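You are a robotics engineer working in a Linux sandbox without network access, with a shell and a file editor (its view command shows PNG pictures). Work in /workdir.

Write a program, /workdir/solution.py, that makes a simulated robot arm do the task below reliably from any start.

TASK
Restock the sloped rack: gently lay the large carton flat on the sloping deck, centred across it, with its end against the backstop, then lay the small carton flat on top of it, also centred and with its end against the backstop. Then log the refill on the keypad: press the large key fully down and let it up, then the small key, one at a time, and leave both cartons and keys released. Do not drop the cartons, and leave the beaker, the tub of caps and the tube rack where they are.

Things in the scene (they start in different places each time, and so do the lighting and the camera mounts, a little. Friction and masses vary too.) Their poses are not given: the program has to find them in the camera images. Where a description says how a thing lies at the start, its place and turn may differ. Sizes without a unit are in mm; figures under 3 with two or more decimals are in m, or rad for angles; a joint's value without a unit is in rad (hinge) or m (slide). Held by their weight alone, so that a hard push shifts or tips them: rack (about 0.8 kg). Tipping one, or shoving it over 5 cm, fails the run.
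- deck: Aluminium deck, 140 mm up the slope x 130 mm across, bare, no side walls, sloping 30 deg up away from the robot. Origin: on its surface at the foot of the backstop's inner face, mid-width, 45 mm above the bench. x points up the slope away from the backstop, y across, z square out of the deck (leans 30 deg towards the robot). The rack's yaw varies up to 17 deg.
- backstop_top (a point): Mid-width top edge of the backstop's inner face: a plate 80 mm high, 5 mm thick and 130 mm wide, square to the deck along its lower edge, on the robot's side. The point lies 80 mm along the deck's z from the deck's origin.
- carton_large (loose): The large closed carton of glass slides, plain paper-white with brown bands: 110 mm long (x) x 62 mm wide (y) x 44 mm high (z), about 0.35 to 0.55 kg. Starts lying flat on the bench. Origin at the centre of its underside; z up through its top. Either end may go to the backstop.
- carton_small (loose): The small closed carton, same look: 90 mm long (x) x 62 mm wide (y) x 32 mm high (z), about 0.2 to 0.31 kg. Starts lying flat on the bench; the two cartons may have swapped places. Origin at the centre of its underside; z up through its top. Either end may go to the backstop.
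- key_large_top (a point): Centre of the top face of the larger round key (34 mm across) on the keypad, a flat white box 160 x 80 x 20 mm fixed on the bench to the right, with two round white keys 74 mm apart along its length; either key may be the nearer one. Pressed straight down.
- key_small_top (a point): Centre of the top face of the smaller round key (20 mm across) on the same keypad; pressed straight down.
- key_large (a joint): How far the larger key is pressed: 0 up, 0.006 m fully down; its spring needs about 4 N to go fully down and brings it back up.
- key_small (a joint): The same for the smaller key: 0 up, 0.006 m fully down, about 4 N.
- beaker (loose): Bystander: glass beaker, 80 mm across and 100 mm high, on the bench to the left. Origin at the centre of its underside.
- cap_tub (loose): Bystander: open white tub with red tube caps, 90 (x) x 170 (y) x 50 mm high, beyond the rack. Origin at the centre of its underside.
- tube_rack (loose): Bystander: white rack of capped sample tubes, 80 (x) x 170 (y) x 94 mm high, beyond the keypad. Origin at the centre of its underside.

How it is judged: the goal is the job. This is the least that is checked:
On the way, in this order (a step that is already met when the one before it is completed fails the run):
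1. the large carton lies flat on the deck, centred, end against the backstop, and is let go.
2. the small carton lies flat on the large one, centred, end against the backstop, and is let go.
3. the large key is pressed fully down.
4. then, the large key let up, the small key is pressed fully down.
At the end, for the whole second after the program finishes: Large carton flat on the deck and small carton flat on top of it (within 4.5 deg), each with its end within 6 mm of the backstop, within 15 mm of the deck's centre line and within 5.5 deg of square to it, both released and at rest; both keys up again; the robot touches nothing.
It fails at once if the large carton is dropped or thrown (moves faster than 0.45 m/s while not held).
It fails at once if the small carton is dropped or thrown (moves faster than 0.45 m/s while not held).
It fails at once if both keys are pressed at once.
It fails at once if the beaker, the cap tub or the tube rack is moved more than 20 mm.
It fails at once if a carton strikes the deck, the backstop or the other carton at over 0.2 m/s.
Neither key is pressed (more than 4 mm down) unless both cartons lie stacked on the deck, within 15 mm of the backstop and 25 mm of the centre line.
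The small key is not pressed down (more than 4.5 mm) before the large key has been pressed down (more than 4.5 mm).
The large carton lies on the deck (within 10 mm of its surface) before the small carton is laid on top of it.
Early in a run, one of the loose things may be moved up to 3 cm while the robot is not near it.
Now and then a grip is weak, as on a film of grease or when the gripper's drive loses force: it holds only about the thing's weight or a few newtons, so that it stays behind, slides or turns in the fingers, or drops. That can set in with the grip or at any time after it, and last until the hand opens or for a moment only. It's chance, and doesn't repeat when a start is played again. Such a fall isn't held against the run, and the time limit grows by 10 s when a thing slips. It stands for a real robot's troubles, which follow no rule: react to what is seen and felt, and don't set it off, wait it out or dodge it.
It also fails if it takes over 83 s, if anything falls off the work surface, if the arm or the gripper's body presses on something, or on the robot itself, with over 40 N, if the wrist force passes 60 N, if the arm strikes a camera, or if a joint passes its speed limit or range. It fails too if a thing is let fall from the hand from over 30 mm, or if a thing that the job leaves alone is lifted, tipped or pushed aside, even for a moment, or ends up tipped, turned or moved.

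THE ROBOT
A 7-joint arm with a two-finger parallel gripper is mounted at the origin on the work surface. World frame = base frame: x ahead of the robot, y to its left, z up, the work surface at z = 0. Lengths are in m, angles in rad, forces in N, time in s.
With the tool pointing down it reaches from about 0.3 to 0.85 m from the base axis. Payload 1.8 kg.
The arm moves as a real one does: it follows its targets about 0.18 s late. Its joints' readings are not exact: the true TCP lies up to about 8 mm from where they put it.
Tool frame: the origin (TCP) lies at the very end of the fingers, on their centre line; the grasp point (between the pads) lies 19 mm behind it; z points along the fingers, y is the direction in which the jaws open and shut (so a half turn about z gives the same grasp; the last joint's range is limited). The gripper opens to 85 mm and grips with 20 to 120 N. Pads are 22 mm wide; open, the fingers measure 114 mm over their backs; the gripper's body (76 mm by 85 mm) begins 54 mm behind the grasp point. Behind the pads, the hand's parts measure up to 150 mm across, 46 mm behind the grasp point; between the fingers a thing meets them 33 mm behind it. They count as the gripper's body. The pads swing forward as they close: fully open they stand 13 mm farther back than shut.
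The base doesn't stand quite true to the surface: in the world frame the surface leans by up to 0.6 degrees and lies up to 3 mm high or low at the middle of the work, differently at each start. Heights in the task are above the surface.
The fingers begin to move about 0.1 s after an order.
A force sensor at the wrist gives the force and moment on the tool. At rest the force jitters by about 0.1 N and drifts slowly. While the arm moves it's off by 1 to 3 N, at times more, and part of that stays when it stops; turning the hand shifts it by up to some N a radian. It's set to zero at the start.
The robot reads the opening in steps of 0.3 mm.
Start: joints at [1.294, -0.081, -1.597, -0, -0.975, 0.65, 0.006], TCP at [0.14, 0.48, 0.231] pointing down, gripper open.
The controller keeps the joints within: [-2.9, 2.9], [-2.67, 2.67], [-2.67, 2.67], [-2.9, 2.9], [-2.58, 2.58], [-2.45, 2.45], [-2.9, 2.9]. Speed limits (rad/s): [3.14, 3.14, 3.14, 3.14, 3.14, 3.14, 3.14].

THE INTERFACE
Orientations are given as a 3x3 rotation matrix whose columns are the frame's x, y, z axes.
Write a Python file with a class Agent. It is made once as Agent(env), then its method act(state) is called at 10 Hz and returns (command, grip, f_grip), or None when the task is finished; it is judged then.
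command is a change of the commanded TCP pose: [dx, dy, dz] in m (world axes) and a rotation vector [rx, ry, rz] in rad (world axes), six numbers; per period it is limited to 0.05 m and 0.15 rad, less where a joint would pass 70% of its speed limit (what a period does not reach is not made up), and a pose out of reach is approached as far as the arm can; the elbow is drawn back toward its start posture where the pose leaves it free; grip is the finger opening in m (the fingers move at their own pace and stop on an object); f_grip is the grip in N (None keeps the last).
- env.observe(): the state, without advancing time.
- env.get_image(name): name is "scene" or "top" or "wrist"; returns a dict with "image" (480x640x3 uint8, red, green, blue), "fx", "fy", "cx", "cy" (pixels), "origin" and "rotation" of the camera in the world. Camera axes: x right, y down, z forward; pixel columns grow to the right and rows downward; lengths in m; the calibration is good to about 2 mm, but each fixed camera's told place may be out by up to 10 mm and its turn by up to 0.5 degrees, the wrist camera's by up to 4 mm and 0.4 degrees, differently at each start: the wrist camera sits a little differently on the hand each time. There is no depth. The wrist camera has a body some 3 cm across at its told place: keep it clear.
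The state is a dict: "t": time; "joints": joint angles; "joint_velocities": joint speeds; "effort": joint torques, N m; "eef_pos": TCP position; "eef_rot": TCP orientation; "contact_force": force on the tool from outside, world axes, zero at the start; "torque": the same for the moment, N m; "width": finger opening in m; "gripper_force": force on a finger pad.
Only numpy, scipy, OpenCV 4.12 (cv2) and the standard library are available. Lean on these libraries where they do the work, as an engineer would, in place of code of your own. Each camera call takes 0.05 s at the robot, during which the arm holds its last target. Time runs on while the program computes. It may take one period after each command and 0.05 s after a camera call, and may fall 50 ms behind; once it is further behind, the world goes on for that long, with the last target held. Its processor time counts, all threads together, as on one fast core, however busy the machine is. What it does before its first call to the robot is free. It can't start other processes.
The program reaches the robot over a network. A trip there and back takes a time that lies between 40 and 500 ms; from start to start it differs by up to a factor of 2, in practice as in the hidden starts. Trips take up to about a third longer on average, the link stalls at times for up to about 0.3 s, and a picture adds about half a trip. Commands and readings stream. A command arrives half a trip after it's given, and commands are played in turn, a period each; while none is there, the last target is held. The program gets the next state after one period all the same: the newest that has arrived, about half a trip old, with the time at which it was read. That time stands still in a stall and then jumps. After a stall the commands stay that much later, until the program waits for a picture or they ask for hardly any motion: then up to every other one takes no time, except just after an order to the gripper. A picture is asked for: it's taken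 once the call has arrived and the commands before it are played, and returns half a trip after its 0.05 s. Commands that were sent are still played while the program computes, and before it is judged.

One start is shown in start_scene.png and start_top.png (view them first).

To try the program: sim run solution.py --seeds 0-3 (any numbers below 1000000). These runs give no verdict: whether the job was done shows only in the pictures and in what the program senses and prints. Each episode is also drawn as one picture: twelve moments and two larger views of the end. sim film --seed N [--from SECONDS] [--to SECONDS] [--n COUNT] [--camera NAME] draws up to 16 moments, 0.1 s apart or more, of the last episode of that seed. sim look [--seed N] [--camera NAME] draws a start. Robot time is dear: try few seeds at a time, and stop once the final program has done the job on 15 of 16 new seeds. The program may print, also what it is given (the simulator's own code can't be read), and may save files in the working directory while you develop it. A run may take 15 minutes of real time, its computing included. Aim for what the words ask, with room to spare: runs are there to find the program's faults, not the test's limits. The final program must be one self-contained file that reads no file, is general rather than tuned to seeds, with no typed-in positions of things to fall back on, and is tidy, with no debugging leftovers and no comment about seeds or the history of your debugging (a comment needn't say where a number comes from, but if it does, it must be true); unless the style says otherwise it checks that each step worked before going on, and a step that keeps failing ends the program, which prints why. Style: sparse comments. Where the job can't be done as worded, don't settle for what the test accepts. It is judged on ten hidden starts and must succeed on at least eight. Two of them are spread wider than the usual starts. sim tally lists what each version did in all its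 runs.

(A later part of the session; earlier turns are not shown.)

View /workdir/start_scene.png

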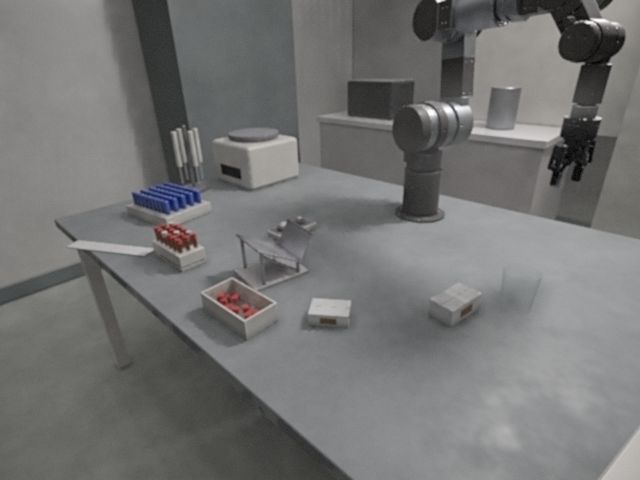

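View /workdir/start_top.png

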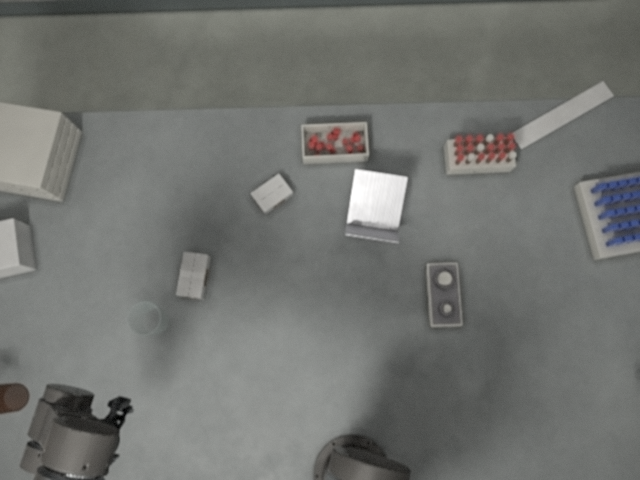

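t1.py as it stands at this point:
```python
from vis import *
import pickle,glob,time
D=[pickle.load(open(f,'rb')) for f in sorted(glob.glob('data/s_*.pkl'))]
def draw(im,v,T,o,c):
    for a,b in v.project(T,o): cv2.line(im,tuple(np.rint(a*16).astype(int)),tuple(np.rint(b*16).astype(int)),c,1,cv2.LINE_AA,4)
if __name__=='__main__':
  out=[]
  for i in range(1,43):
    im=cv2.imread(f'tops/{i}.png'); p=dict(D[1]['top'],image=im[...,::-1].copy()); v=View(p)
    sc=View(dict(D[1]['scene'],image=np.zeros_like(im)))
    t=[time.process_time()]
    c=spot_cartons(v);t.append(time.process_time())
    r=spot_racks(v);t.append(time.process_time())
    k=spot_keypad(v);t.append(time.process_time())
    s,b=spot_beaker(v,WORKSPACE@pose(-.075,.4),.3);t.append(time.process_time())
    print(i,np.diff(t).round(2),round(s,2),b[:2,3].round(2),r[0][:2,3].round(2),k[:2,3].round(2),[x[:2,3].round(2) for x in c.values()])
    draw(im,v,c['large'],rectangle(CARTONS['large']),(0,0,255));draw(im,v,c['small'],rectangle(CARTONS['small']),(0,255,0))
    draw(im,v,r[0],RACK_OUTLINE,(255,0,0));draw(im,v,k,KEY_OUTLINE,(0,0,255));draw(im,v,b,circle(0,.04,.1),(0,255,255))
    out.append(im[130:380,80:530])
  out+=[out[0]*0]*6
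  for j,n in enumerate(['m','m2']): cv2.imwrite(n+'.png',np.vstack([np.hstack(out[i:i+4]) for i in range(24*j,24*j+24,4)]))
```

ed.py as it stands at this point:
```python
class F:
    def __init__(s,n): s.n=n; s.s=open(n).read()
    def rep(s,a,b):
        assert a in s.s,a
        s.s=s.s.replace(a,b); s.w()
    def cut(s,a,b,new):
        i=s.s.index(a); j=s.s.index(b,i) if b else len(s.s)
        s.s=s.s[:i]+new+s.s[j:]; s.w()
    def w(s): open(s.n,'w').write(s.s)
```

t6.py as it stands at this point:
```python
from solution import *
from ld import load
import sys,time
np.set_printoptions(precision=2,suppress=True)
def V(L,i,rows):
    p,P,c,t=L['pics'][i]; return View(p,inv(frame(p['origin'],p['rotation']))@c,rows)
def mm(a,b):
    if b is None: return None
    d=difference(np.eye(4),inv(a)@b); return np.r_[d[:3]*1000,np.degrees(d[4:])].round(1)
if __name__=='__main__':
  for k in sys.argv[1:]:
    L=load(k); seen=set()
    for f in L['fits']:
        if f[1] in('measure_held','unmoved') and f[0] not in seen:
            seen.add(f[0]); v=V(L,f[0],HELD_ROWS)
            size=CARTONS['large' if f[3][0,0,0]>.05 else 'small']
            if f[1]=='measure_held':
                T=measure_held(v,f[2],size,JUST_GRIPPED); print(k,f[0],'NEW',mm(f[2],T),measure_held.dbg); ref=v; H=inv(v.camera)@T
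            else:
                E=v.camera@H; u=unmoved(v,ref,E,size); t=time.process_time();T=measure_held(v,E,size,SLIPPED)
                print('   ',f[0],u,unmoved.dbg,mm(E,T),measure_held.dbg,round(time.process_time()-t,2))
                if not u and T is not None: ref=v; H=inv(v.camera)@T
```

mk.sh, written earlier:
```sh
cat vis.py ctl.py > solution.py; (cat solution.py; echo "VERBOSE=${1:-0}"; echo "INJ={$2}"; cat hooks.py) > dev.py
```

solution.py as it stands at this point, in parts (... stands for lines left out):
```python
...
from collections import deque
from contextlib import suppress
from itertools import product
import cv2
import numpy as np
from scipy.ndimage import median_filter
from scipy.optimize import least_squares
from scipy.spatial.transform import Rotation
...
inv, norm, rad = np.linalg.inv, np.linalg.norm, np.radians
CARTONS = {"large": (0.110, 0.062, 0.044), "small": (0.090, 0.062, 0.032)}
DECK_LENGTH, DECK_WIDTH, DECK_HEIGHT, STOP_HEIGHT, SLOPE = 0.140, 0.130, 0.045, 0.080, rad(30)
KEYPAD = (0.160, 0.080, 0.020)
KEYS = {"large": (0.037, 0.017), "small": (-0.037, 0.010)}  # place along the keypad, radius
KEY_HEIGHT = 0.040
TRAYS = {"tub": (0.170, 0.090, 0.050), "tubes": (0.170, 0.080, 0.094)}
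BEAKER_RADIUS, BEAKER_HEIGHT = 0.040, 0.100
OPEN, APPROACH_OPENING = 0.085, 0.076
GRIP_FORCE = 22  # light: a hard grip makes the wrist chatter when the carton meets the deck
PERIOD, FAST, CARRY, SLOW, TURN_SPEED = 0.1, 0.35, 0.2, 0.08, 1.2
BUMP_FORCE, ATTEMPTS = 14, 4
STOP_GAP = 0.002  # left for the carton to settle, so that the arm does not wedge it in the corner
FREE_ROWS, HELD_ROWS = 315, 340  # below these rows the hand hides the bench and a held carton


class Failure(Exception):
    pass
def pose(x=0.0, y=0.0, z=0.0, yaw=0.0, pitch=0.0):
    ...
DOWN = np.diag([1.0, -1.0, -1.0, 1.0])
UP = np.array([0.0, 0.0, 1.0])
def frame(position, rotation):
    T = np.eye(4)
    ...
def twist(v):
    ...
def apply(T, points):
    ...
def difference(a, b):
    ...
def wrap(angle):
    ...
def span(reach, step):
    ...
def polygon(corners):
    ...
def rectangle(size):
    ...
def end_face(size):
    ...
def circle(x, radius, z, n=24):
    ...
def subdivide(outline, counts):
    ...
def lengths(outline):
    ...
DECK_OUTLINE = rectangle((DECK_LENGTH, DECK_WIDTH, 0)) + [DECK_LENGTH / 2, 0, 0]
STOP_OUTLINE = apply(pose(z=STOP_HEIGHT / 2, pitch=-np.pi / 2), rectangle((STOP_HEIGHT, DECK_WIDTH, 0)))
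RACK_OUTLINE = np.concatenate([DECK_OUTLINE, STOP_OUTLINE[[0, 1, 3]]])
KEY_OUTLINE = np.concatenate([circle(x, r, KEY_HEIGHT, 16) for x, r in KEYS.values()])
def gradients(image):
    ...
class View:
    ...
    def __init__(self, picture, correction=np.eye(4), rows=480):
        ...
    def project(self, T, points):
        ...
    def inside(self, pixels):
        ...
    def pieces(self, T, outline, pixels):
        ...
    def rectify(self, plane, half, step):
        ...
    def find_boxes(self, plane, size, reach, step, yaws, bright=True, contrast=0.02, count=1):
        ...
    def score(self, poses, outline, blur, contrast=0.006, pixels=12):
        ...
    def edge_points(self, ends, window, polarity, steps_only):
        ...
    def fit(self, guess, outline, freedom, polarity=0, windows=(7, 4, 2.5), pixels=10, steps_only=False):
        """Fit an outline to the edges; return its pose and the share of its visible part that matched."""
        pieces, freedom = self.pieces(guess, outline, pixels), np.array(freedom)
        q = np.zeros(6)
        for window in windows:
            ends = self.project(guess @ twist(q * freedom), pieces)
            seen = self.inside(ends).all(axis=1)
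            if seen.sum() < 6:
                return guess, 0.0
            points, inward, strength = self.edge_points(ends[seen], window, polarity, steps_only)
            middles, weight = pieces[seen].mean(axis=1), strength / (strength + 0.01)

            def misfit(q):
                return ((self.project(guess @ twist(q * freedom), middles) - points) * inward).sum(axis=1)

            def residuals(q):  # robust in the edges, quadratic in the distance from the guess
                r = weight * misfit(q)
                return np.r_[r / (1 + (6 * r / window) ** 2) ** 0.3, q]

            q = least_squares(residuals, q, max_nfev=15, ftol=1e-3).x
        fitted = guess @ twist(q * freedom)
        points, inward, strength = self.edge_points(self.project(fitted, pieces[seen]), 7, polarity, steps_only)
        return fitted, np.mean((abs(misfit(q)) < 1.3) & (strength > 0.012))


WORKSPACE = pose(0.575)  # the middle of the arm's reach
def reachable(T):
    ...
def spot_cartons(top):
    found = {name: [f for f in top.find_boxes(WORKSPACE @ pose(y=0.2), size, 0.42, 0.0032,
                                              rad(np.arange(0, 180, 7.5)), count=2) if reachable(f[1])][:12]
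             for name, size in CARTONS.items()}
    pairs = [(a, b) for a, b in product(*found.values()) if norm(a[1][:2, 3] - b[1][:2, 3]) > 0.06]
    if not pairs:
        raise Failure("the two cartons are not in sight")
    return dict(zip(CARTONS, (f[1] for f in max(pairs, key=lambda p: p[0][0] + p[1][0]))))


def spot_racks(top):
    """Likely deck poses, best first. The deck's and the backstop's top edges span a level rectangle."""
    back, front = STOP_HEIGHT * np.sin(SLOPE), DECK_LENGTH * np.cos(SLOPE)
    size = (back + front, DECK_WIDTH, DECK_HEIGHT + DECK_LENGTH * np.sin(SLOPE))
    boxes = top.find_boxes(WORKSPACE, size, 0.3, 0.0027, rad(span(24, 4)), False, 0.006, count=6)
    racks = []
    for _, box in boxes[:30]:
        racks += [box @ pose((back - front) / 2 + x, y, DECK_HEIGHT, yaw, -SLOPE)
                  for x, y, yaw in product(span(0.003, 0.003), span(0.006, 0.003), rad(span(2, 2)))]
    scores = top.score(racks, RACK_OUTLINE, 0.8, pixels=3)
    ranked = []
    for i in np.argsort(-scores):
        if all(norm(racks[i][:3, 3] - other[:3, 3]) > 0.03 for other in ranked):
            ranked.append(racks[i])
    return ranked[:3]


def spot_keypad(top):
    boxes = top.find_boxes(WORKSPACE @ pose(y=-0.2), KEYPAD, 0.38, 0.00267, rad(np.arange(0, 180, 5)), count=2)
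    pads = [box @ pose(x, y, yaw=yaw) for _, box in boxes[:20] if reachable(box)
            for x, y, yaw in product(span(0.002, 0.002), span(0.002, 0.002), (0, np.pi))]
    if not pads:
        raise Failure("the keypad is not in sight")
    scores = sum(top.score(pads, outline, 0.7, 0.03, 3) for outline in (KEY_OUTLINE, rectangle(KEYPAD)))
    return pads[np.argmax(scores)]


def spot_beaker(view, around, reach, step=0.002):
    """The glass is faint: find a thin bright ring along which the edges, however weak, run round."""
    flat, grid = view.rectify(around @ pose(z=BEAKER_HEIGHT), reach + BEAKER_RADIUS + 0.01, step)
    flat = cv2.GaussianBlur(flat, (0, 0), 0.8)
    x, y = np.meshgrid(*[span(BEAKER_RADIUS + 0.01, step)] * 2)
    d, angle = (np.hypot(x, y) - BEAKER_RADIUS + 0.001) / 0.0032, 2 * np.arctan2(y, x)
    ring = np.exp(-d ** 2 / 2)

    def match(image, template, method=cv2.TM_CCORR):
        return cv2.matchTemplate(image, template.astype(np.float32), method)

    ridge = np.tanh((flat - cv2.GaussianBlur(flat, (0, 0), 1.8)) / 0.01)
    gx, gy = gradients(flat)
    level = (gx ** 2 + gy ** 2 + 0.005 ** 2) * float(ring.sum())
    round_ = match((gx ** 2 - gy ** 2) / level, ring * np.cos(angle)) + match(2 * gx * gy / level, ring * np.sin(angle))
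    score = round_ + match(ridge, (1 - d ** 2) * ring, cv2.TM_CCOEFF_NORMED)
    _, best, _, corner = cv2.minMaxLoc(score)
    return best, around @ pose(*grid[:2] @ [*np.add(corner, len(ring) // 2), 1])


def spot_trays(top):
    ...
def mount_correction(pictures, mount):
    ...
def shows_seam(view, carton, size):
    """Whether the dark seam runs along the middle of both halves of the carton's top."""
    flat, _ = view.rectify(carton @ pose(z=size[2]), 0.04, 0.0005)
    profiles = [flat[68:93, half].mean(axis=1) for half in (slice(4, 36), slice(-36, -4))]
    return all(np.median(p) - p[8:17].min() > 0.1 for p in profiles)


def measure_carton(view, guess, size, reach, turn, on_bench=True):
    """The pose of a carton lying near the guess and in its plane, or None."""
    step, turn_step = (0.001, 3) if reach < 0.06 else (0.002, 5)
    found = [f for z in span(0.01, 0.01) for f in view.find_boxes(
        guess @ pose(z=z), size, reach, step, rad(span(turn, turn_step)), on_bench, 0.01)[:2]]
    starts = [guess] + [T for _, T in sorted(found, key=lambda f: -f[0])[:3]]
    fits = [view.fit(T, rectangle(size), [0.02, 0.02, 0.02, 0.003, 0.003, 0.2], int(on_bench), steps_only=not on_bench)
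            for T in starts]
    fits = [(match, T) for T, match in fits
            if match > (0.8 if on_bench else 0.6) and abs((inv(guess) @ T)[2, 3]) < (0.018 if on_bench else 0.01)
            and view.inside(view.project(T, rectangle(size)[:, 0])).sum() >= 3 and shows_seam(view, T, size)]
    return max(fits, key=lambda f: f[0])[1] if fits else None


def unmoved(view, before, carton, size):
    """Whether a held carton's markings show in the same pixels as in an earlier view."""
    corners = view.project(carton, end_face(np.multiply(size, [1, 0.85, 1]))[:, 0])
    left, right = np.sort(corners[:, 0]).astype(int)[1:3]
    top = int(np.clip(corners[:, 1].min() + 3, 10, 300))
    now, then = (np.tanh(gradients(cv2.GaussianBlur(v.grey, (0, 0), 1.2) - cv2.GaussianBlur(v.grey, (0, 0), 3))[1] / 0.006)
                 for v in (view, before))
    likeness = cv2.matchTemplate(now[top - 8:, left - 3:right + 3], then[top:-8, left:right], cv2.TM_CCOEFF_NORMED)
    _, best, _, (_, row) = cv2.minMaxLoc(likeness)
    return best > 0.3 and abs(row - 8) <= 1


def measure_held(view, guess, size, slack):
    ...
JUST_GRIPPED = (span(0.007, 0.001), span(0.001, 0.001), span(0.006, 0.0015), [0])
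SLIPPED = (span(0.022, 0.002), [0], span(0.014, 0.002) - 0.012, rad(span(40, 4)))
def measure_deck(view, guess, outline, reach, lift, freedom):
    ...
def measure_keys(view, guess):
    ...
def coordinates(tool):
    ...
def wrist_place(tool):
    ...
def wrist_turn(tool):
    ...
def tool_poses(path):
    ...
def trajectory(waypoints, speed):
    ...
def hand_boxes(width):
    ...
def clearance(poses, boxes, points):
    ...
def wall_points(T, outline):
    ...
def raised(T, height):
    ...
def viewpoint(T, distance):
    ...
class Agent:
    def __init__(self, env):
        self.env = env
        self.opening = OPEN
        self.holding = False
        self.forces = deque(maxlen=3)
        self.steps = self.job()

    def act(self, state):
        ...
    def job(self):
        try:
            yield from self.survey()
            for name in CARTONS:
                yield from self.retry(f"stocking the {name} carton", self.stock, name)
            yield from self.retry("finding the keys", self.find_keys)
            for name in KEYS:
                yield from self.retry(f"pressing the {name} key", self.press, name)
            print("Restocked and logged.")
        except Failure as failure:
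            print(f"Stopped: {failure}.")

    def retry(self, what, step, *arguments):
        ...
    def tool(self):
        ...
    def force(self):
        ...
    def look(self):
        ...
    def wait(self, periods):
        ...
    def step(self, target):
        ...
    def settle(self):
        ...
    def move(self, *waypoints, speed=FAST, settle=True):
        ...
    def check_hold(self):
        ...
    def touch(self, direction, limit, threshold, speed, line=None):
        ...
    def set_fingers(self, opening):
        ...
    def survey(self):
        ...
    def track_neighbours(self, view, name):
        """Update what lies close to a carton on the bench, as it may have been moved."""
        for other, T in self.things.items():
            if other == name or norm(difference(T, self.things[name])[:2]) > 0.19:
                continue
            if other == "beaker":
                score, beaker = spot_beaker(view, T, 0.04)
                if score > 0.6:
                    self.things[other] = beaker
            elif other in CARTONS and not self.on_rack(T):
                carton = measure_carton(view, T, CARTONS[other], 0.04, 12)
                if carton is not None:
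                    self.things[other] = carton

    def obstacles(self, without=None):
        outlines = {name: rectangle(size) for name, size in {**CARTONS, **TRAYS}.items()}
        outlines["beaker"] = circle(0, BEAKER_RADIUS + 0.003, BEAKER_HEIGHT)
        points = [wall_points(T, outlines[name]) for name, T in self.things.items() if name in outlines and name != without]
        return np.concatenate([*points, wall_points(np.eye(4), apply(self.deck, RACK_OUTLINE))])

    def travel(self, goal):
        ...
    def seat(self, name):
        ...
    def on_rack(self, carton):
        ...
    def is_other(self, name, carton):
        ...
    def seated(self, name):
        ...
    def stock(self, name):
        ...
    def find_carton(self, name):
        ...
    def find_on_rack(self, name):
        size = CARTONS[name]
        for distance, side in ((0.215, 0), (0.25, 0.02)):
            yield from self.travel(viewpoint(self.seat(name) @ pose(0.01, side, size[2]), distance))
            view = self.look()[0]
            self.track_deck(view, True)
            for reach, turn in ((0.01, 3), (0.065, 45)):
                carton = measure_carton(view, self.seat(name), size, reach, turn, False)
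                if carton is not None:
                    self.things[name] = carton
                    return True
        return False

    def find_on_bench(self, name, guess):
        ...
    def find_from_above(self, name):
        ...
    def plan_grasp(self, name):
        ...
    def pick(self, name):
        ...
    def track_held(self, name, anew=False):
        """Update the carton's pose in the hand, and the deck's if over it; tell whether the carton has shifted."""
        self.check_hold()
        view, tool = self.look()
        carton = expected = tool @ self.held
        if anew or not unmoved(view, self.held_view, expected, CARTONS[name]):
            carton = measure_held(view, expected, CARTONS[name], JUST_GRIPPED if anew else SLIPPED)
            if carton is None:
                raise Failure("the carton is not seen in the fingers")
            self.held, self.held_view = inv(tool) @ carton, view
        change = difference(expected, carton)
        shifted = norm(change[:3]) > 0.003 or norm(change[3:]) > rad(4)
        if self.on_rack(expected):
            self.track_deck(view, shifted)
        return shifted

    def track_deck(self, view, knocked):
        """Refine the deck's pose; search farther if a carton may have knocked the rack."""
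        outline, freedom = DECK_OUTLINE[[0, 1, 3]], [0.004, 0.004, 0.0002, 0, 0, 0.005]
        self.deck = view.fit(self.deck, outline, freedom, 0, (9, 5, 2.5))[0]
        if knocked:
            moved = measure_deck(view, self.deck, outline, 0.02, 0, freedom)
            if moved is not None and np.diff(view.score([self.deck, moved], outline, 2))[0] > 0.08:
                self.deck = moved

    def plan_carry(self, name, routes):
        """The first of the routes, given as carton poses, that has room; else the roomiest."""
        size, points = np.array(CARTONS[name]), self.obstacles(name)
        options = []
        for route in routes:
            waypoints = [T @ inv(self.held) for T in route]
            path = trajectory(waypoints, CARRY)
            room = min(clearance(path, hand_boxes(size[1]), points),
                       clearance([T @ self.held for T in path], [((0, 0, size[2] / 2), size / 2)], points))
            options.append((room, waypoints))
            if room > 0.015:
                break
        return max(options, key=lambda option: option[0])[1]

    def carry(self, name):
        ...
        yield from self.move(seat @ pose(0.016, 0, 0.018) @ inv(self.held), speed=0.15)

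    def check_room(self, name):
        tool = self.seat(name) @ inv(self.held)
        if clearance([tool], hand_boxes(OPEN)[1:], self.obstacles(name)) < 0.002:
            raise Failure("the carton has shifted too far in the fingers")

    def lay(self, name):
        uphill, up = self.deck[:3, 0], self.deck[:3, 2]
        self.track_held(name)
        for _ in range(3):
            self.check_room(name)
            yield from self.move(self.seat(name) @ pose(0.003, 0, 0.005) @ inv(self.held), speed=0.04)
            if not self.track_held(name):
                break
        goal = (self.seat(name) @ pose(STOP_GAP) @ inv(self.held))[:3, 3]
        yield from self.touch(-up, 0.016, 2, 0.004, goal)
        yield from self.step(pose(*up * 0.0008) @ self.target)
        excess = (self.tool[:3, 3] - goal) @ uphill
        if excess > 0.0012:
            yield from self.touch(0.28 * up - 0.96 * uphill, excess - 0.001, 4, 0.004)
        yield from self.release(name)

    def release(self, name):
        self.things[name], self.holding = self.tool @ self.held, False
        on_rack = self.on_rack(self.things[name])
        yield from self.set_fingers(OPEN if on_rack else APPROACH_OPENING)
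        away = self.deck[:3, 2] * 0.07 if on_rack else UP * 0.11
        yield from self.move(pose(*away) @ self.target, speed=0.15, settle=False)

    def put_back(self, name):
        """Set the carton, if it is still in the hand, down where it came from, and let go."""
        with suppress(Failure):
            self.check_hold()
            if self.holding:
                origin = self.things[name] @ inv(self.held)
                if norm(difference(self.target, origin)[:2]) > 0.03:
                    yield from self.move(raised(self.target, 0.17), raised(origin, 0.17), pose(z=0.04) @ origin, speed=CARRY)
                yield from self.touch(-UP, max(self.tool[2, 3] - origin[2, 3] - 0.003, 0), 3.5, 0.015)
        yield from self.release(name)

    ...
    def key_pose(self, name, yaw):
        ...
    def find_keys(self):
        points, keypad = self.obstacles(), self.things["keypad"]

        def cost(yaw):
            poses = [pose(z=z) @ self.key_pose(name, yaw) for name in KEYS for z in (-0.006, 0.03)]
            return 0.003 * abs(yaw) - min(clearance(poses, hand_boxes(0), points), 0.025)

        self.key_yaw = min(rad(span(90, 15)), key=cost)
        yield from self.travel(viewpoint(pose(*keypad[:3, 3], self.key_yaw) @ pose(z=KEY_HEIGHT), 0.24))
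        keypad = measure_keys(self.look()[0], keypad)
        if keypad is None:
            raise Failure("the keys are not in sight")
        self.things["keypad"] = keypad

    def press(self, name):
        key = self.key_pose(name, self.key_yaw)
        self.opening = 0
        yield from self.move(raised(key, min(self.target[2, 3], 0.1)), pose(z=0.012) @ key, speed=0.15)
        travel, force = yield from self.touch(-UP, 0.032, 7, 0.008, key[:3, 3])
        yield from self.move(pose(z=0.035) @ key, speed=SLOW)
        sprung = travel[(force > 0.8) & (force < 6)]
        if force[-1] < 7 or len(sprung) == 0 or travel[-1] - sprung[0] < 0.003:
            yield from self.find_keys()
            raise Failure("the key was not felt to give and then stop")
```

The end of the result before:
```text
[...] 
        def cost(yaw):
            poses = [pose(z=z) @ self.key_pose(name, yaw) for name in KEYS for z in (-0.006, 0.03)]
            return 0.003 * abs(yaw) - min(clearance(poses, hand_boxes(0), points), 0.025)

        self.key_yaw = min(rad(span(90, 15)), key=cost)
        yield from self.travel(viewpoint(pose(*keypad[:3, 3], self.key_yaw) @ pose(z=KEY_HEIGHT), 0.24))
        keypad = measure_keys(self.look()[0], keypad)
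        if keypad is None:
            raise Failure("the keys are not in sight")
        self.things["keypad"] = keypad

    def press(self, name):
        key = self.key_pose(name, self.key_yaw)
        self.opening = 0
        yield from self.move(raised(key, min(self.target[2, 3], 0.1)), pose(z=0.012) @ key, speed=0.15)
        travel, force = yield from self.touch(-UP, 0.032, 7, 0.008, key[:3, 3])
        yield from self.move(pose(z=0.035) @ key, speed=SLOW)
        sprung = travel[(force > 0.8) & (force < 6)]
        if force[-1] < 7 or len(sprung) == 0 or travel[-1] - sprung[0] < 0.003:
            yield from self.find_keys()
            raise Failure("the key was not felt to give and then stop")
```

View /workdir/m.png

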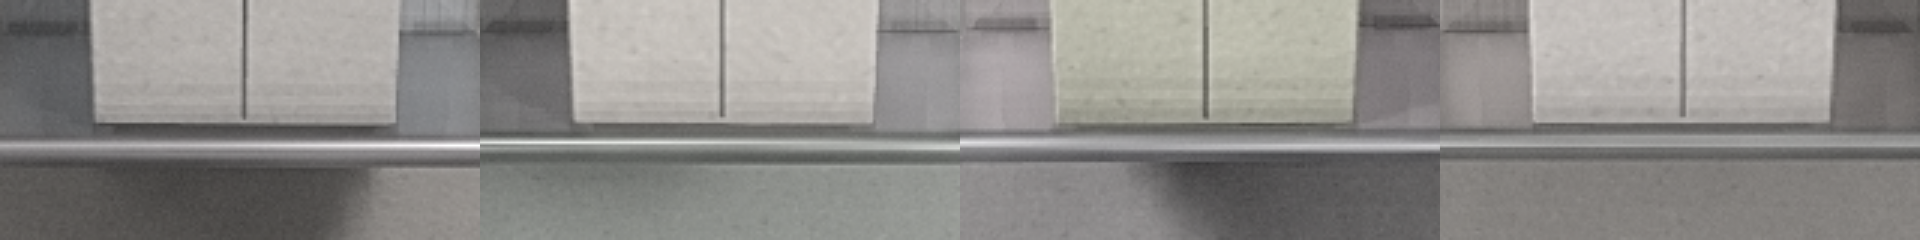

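```bash
cd /workdir; python3 t1.py | cut -d']' -f2- > old.txt; python3 - <<'E'
from ed import F
c=F('ctl.py');v=F('vis.py')
c.cut("    def lay(self","    def release",'''    def offset(self, name):
        """The held carton's place relative to its seat, in the deck's axes."""
        return (inv(self.seat(name)) @ self.tool @ self.held)[:3, 3]

    def lay(self, name):
        """Lower the carton until the camera and the force sensor agree that it is down."""
        uphill, up = self.deck[:3, 0], self.deck[:3, 2]
        self.track_held(name)
        for tolerance in (0.002, 0.003, 0.004, 0.005):
            self.check_room(name)
            yield from self.move(self.seat(name) @ pose(STOP_GAP + 0.001, 0, 0.005) @ inv(self.held), speed=0.04)
            if self.track_held(name):
                continue
            goal = self.seat(name) @ pose(STOP_GAP) @ inv(self.held)
            _, force = yield from self.touch(-up, 0.014, TOUCH_FORCE, 0.004, goal[:3, 3])
            yield from self.step(pose(*up * 0.0008) @ self.target)
            if force[-1] < TOUCH_FORCE:
                self.track_held(name)
            if self.offset(name)[2] < tolerance:
                break
        excess, _, height = self.offset(name) - [STOP_GAP, 0, 0]
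        if height > tolerance:
            raise Failure("the carton does not come down onto its seat")
        if excess > 0.0012:
            yield from self.touch(0.28 * up - 0.96 * uphill, excess - 0.001, 2 * TOUCH_FORCE, 0.004)
        yield from self.release(name)

''')
c.cut("        change = difference(expected, carton)","    def plan_carry",'''        if self.on_rack(expected):
            self.track_deck(view)
        change = difference(expected, carton)
        return norm(change[:3]) > 0.003 or norm(change[3:]) > rad(4)

    def track_deck(self, view):
        """Refine the deck's pose, and follow it if the rack has been knocked aside."""
        outline, freedom = DECK_OUTLINE[[0, 1, 3]], [0.004, 0.004, 0.0002, 0, 0, 0.005]
        self.deck = view.fit(self.deck, outline, freedom, 0, (9, 5, 2.5))[0]
        moved = measure_deck(view, self.deck, outline, 0.02, 0, freedom)
        if moved is not None and np.diff(view.score([self.deck, moved], outline, 2))[0] > 0.08:
            self.deck = moved

''')
c.rep("self.track_deck(view, True)","self.track_deck(view)")
c.cut("        travel, force = yield from self.touch(-UP, 0.032","            yield from self.find_keys()",'''        travel, force = yield from self.touch(-UP, 0.032, KEY_FORCE, 0.008, key[:3, 3])
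        yield from self.move(pose(z=0.035) @ key, speed=SLOW)
        if force[-1] < KEY_FORCE or np.ptp(travel[force > 1.3]) < 0.002:
''')
c.rep('''self.stock, name)
''','''self.stock, name)
                gap, side, _ = 1000 * (inv(self.seat(name)) @ self.things[name])[:3, 3]
                print(f"The {name} carton is seen {gap:.1f} mm from the backstop, {abs(side):.1f} mm off centre.")
''')
c.rep('''    fits = [view.fit(T, rectangle(size), [0.02, 0.02, 0.02, 0.003, 0.003, 0.2], int(on_bench), steps_only=not on_bench)
            for T in starts]''','''    freedom = [0.02, 0.02, 0.02, 0.003, 0.003, 0.2]
    fits = [view.fit(T, rectangle(size), freedom, int(on_bench), steps_only=not on_bench) for T in starts]''')
c.cut("    now, then = (np.tanh","    likeness",'''    details = (cv2.GaussianBlur(v.grey, (0, 0), 1.2) - cv2.GaussianBlur(v.grey, (0, 0), 3) for v in (view, before))
    now, then = (np.tanh(gradients(detail)[1] / 0.006) for detail in details)
''')
c.rep("np.sort(corners[:, 0]).astype(int)[1:3]","np.sort(corners[:, 0]).clip(10, 630).astype(int)[1:3]")
c.rep("[wall_points(T, outlines[name]) for name, T in self.things.items() if name in outlines and name != without]","[wall_points(T, outlines[name]) for name, T in self.things.items() if name not in (without, \"keypad\")]")
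c.rep("                    yield from self.move(raised(self.target, 0.17), raised(origin, 0.17), pose(z=0.04) @ origin, speed=CARRY)","                    route = raised(self.target, 0.17), raised(origin, 0.17), pose(z=0.04) @ origin\n                    yield from self.move(*route, speed=CARRY)")
c.rep("        yield from self.travel(viewpoint(pose(*keypad","        self.opening = OPEN\n        yield from self.travel(viewpoint(pose(*keypad")
v.rep("BUMP_FORCE, ATTEMPTS = 14, 4","TOUCH_FORCE, KEY_FORCE, BUMP_FORCE = 2, 7, 14\nATTEMPTS = 4")
v.rep("rad(span(24, 4))","rad(span(32, 4))")
v.rep("size, 0.42, 0.0032","size, 0.48, 0.0032")
v.rep("pose(y=-0.2), KEYPAD, 0.38","pose(y=-0.25), KEYPAD, 0.43")
v.rep('''"""Fit an outline to the edges; return its pose and the share of its visible part that matched."""''','''"""Fit an outline to the edges; return its pose and the share of its visible part that matched.

        freedom is the guess's uncertainty along and about its axes; polarity 1 expects a bright inside.
        """''')
v.rep("    round_ = match((gx ** 2 - gy ** 2) / level, ring * np.cos(angle)) + match(2 * gx * gy / level, ring * np.sin(angle))\n    score = round_ + match(ridge, (1 - d ** 2) * ring, cv2.TM_CCOEFF_NORMED)","    score = (match(ridge, (1 - d ** 2) * ring, cv2.TM_CCOEFF_NORMED)\n             + match((gx ** 2 - gy ** 2) / level, ring * np.cos(angle))\n             + match(2 * gx * gy / level, ring * np.sin(angle)))")
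E
sh mk.sh 0 "7183:[('large',60)],70209:[('small',25)],65663:[('large',85)]"; awk 'length>120{print FILENAME": "FNR}' solution.py; python3 t1.py | cut -d']' -f2- > new.txt; diff old.txt new.txt | head -30; python3 - <<'E'
from t6 import *
import glob
for f in sorted(glob.glob('data/r_[0-9]*.pkl')):
    L=load(f[7:-4]); J=np.array([x[0]['joints'] for x in L['log']]); B={}
    for g in L['fits']:
        if g[1]=='measure_carton' and g[5]>B.get(g[0],[0]*6)[5]: B[g[0]]=g
    r=[]
    for i,g in B.items():
        flat,_=V(L,i,FREE_ROWS).rectify(g[4]@pose(z=g[3][0,0,2]),.04,.0005)
        r.append('%.2f/%.2f'%(g[5],min(np.median(p)-p[8:17].min() for p in [flat[68:93,h].mean(axis=1) for h in (slice(4,36),slice(-36,-4))])))
    print(f[7:-4],abs(J).max(0),*r)
E
sim run dev.py --seeds 7,104,105
```

```text
10c10
<  0.85 [0.43 0.52] [ 0.58 -0.13] [ 0.58 -0.3 ] [array([0.6 , 0.25]), array([0.46, 0.28])]
---
>  0.85 [0.43 0.52] [ 0.58 -0.13] [ 0.59 -0.3 ] [array([0.6 , 0.25]), array([0.46, 0.28])]
12c12
<  0.75 [0.34 0.51] [0.59 0.08] [ 0.56 -0.24] [array([0.58, 0.24]), array([0.53, 0.37])]
---
>  0.75 [0.34 0.51] [0.59 0.08] [ 0.55 -0.24] [array([0.58, 0.24]), array([0.53, 0.37])]
16c16
<  0.72 [0.36 0.47] [ 0.55 -0.04] [ 0.42 -0.37] [array([0.51, 0.34]), array([0.47, 0.11])]
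---
>  0.72 [0.36 0.47] [ 0.55 -0.04] [ 0.41 -0.37] [array([0.51, 0.34]), array([0.47, 0.11])]
21c21
<  0.89 [0.26 0.49] [ 0.55 -0.04] [ 0.46 -0.19] [array([0.49, 0.39]), array([0.63, 0.21])]
---
>  0.89 [0.26 0.49] [ 0.55 -0.04] [ 0.46 -0.2 ] [array([0.49, 0.39]), array([0.63, 0.21])]
35c35
<  1.17 [0.35 0.57] [ 0.57 -0.06] [ 0.47 -0.42] [array([0.5 , 0.16]), array([0.54, 0.39])]
---
>  1.17 [0.35 0.57] [ 0.57 -0.06] [ 0.47 -0.43] [array([0.5 , 0.16]), array([0.54, 0.39])]
38c38
<  0.97 [0.37 0.5 ] [ 0.63 -0.12] [ 0.43 -0.26] [array([0.49, 0.19]), array([0.66, 0.2 ])]
---
>  0.97 [0.37 0.5 ] [ 0.63 -0.12] [ 0.44 -0.26] [array([0.49, 0.19]), array([0.66, 0.2 ])]
41c41
<  0.9 [0.34 0.57] [0.47 0.08] [ 0.57 -0.28] [array([0.41, 0.36]), array([0.61, 0.38])]
---
>  0.9 [0.34 0.57] [0.47 0.08] [ 0.58 -0.28] [array([0.41, 0.36]), array([0.61, 0.38])]
17630 [1.29 0.56 2.1  0.41 1.04 0.65 0.86] 1.00/0.33 0.98/0.28 1.00/0.24 1.00/0.37
27011 [1.29 0.71 2.2  0.3  1.1  0.69 0.83] 1.00/0.27 1.00/0.31 1.00/0.28 1.00/0.33
2856 [1.29 1.12 2.41 0.51 1.31 0.71 2.28] 1.00/0.43 0.91/0.30 1.00/0.40 1.00/0.41
40758 [1.29 0.9  2.34 0.33 1.16 0.74 0.86] 1.00/0.31 1.00/0.34 0.97/0.36 1.00/0.36 1.00/0.29 0.98/0.40
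44398 [1.29 0.68 2.19 0.3  1.09 0.66 0.76] 1.00/0.36 1.00/0.28 1.00/0.37 1.00/0.34 1.00/0.48
51057 [1.29 0.73 2.22 0.25 1.1  0.65 0.72] 1.00/0.36 1.00/0.27 1.00/0.30 1.00/0.29 1.00/0.34
62420 [1.29 0.62 2.16 0.27 1.06 0.67 1.8 ] 1.00/0.31 1.00/0.32 1.00/0.26 1.00/0.37
65429 [1.29 0.74 2.17 0.45 1.14 0.65 0.94] 1.00/0.22
65663 [1.29 0.74 2.29 0.3  1.08 0.68 0.58] 1.00/0.48 1.00/0.36 1.00/0.31 1.00/0.30 0.88/0.34
65803 [1.29 1.02 2.36 0.29 1.25 0.71 1.57] 1.00/0.41 1.00/0.33 1.00/0.35 1.00/0.37 0.96/0.39 1.00/0.34 1.00/0.39 1.00/0.25 1.00/0.41
70209 [1.29 0.71 2.25 0.38 1.09 0.81 1.91] 1.00/0.26 0.85/0.32 1.00/0.28 0.90/0.25
7183 [1.29 0.73 2.43 1.11 1.12 0.92 1.73] 1.00/0.42 0.92/0.51 1.00/0.42 0.57/0.01 0.70/0.46 0.50/0.01 0.70/0.00 0.82/0.00 0.64/0.00 0.64/0.00 0.68/0.00
8898 [1.29 0.71 2.17 0.39 1.11 0.81 1.58] 1.00/0.32
98135 [1.29 0.73 2.16 0.35 1.14 0.65 1.09] 1.00/0.34 1.00/0.34 0.92/0.32 1.00/0.33 0.98/0.41
seed 7: ran (53.84 s, 1.26 s of it while the program computed)
  peaks (forces smoothed over 0.04 s; joint_speed as a share of its limit): {'wrist_N': 20.41, 'joint_speed': 0.45}
  printed:
    log 7183
    corr [ 1.3 -1.8  0.4] top [ 3.   1.7 -6. ]
    15.1 INJECT
    15.8  held [-21.4   0.1 -18.3  -0.    0.2   0.2] F [-0.   0.3  3.7] 25 0.0615
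    19.7 touch 4.8 spr 0.0 F 2.2; 20.9 touch 1.0 spr 2.1 F 0.9; rel [ 3.1 -0.1  0.9  0.  -1.1  0.2] j7 0.001
    23.2 seat large [0.  1.5 1.1 0.  0.  0.2] deck [-4.5 -8.9  0.2  0.  -0.  -0. ]
    The large carton is seen 0.0 mm from the backstop, 1.5 mm off centre.
    37.9 touch 3.4 spr 0.0 F 2.9; rel [ 2.5 -0.   1.8  0.   0.  -0. ] j7 0.005
    40.2 seat small [ 0.3  0.2  0.3  0.  -0.   0.2] deck [-4.1 -8.8  0.5  0.  -0.  -0. ]
    The small carton is seen 0.3 mm from the backstop, 0.2 mm off centre.
    46.3 touch 14.4 spr 6.1 F 11.1; 51.2 touch 15.6 spr 6.1 F 9.3; Restocked and logged.
seed 104: ran (50.54 s, 1.55 s of it while the program computed)
  peaks (forces smoothed over 0.04 s; joint_speed as a share of its limit): {'wrist_N': 14.7, 'joint_speed': 0.57}
  printed:
    log 70209
    corr [ 1.4 -3.6 -0.4] top [  5.5 -26.1  -7.1]
    17.2 touch 5.7 spr 0.0 F 2.6; rel [ 2.   0.8 -0.5  0.1 -0.   0. ] j7 0.007
    19.5 seat large [ 0.6  0.2 -1.1 -0.   0.  -0.1] deck [ 0.6  0.3 -0.3 -0.   0.  -0.2]
    The large carton is seen 0.6 mm from the backstop, 0.2 mm off centre.
    30.4 INJECT
    30.9  held [-25.7  -0.   -5.4   0.   20.6   0.1] F [-1.  -0.6 -0.2] 0 0.0645
    32.5  held [ 2.4  0.  -7.7 -0.  -0.7  0. ] F [-3.4 -1.9  1. ] 23 0.0606
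    35.2 touch 3.3 spr 0.8 F 2.2; rel [ 1.7 -0.3  0.4  0.   0.2 -0. ] j7 0.023
    37.7 seat small [ 1.3 -0.7 -2.6  0.   0.  -0.1] deck [ 3.2 -0.9 -0.6 -0.   0.  -0.2]
    The small carton is seen 1.3 mm from the backstop, 0.7 mm off centre.
    43.4 touch 15.1 spr 15.0 F 7.9; 48.0 touch 15.9 spr 5.9 F 7.9; Restocked and logged.
seed 105: ran (71.0 s, 2.14 s of it while the program computed)
  peaks (forces smoothed over 0.04 s; joint_speed as a share of its limit): {'wrist_N': 41.55, 'joint_speed': 0.44}
  printed:
    log 65663
    corr [-3.2 -0.8  0.2] top [ -5.3 -12.9  -4.9]
    rel [ 24.5 157.1 -49.3   7.6  28.9  27.4] j7 0.021
    11.9 s, stocking the large carton: the carton slipped out of the fingers
    grasp large [0. 0. 3. 0. 0. 0.] room 13.1
    20.7 INJECT
    21.6  held [  6.1   0.  -17.9   0.    5.7   0.1] F [0.5 1.8 6.6] 26 0.0615
    24.3  held [-3.2  0.  -0.1  0.   1.1  0.1] F [-5.   2.2 32.9] 29 0.0615
    rel [25.5  9.8  0.5 -0.2 -0.  -0.3] j7 0.027
    29.1 s, stocking the large carton: the hand bumped into something
    31.0 seat large [ 0.  14.4  1.9  0.   0.  -0.2] deck [-19.4 -29.9  11.3  -0.   -0.    0.1]
    grasp large [0. 0. 3. 0. 0. 0.] room 10.9
    38.0 touch 2.1 spr 0.0 F 2.3; 39.7 touch 0.6 spr 0.0 F 3.4; rel [ 1.1  0.2  2.2 -0.   0.2  0.1] j7 0.029
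    42.1 seat large [0.2 1.4 0.7 0.  0.  0.2] deck [-19.4 -29.3  12.1   0.   -0.    0. ]
    The large carton is seen 0.2 mm from the backstop, 1.4 mm off centre.
    56.2 touch 4.0 spr 0.0 F 2.8; rel [2.3 0.1 0.8 0.  0.1 0.1] j7 0.004
    58.6 seat small [ 0.7 -0.3  0.3 -0.   0.   0.1] deck [-18.8 -28.6  12.3   0.   -0.   -0.2]
    The small carton is seen 0.7 mm from the backstop, 0.3 mm off centre.
    64.3 touch 15.9 spr 5.8 F 7.3; 68.6 touch 15.2 spr 5.9 F 8.7; Restocked and logged.
seed 7 drawn, picture: /workdir/pics/film_35_7.png
seed 104 drawn, picture: /workdir/pics/film_35_104.png
seed 105 drawn, picture: /workdir/pics/film_35_105.png
3 run
```

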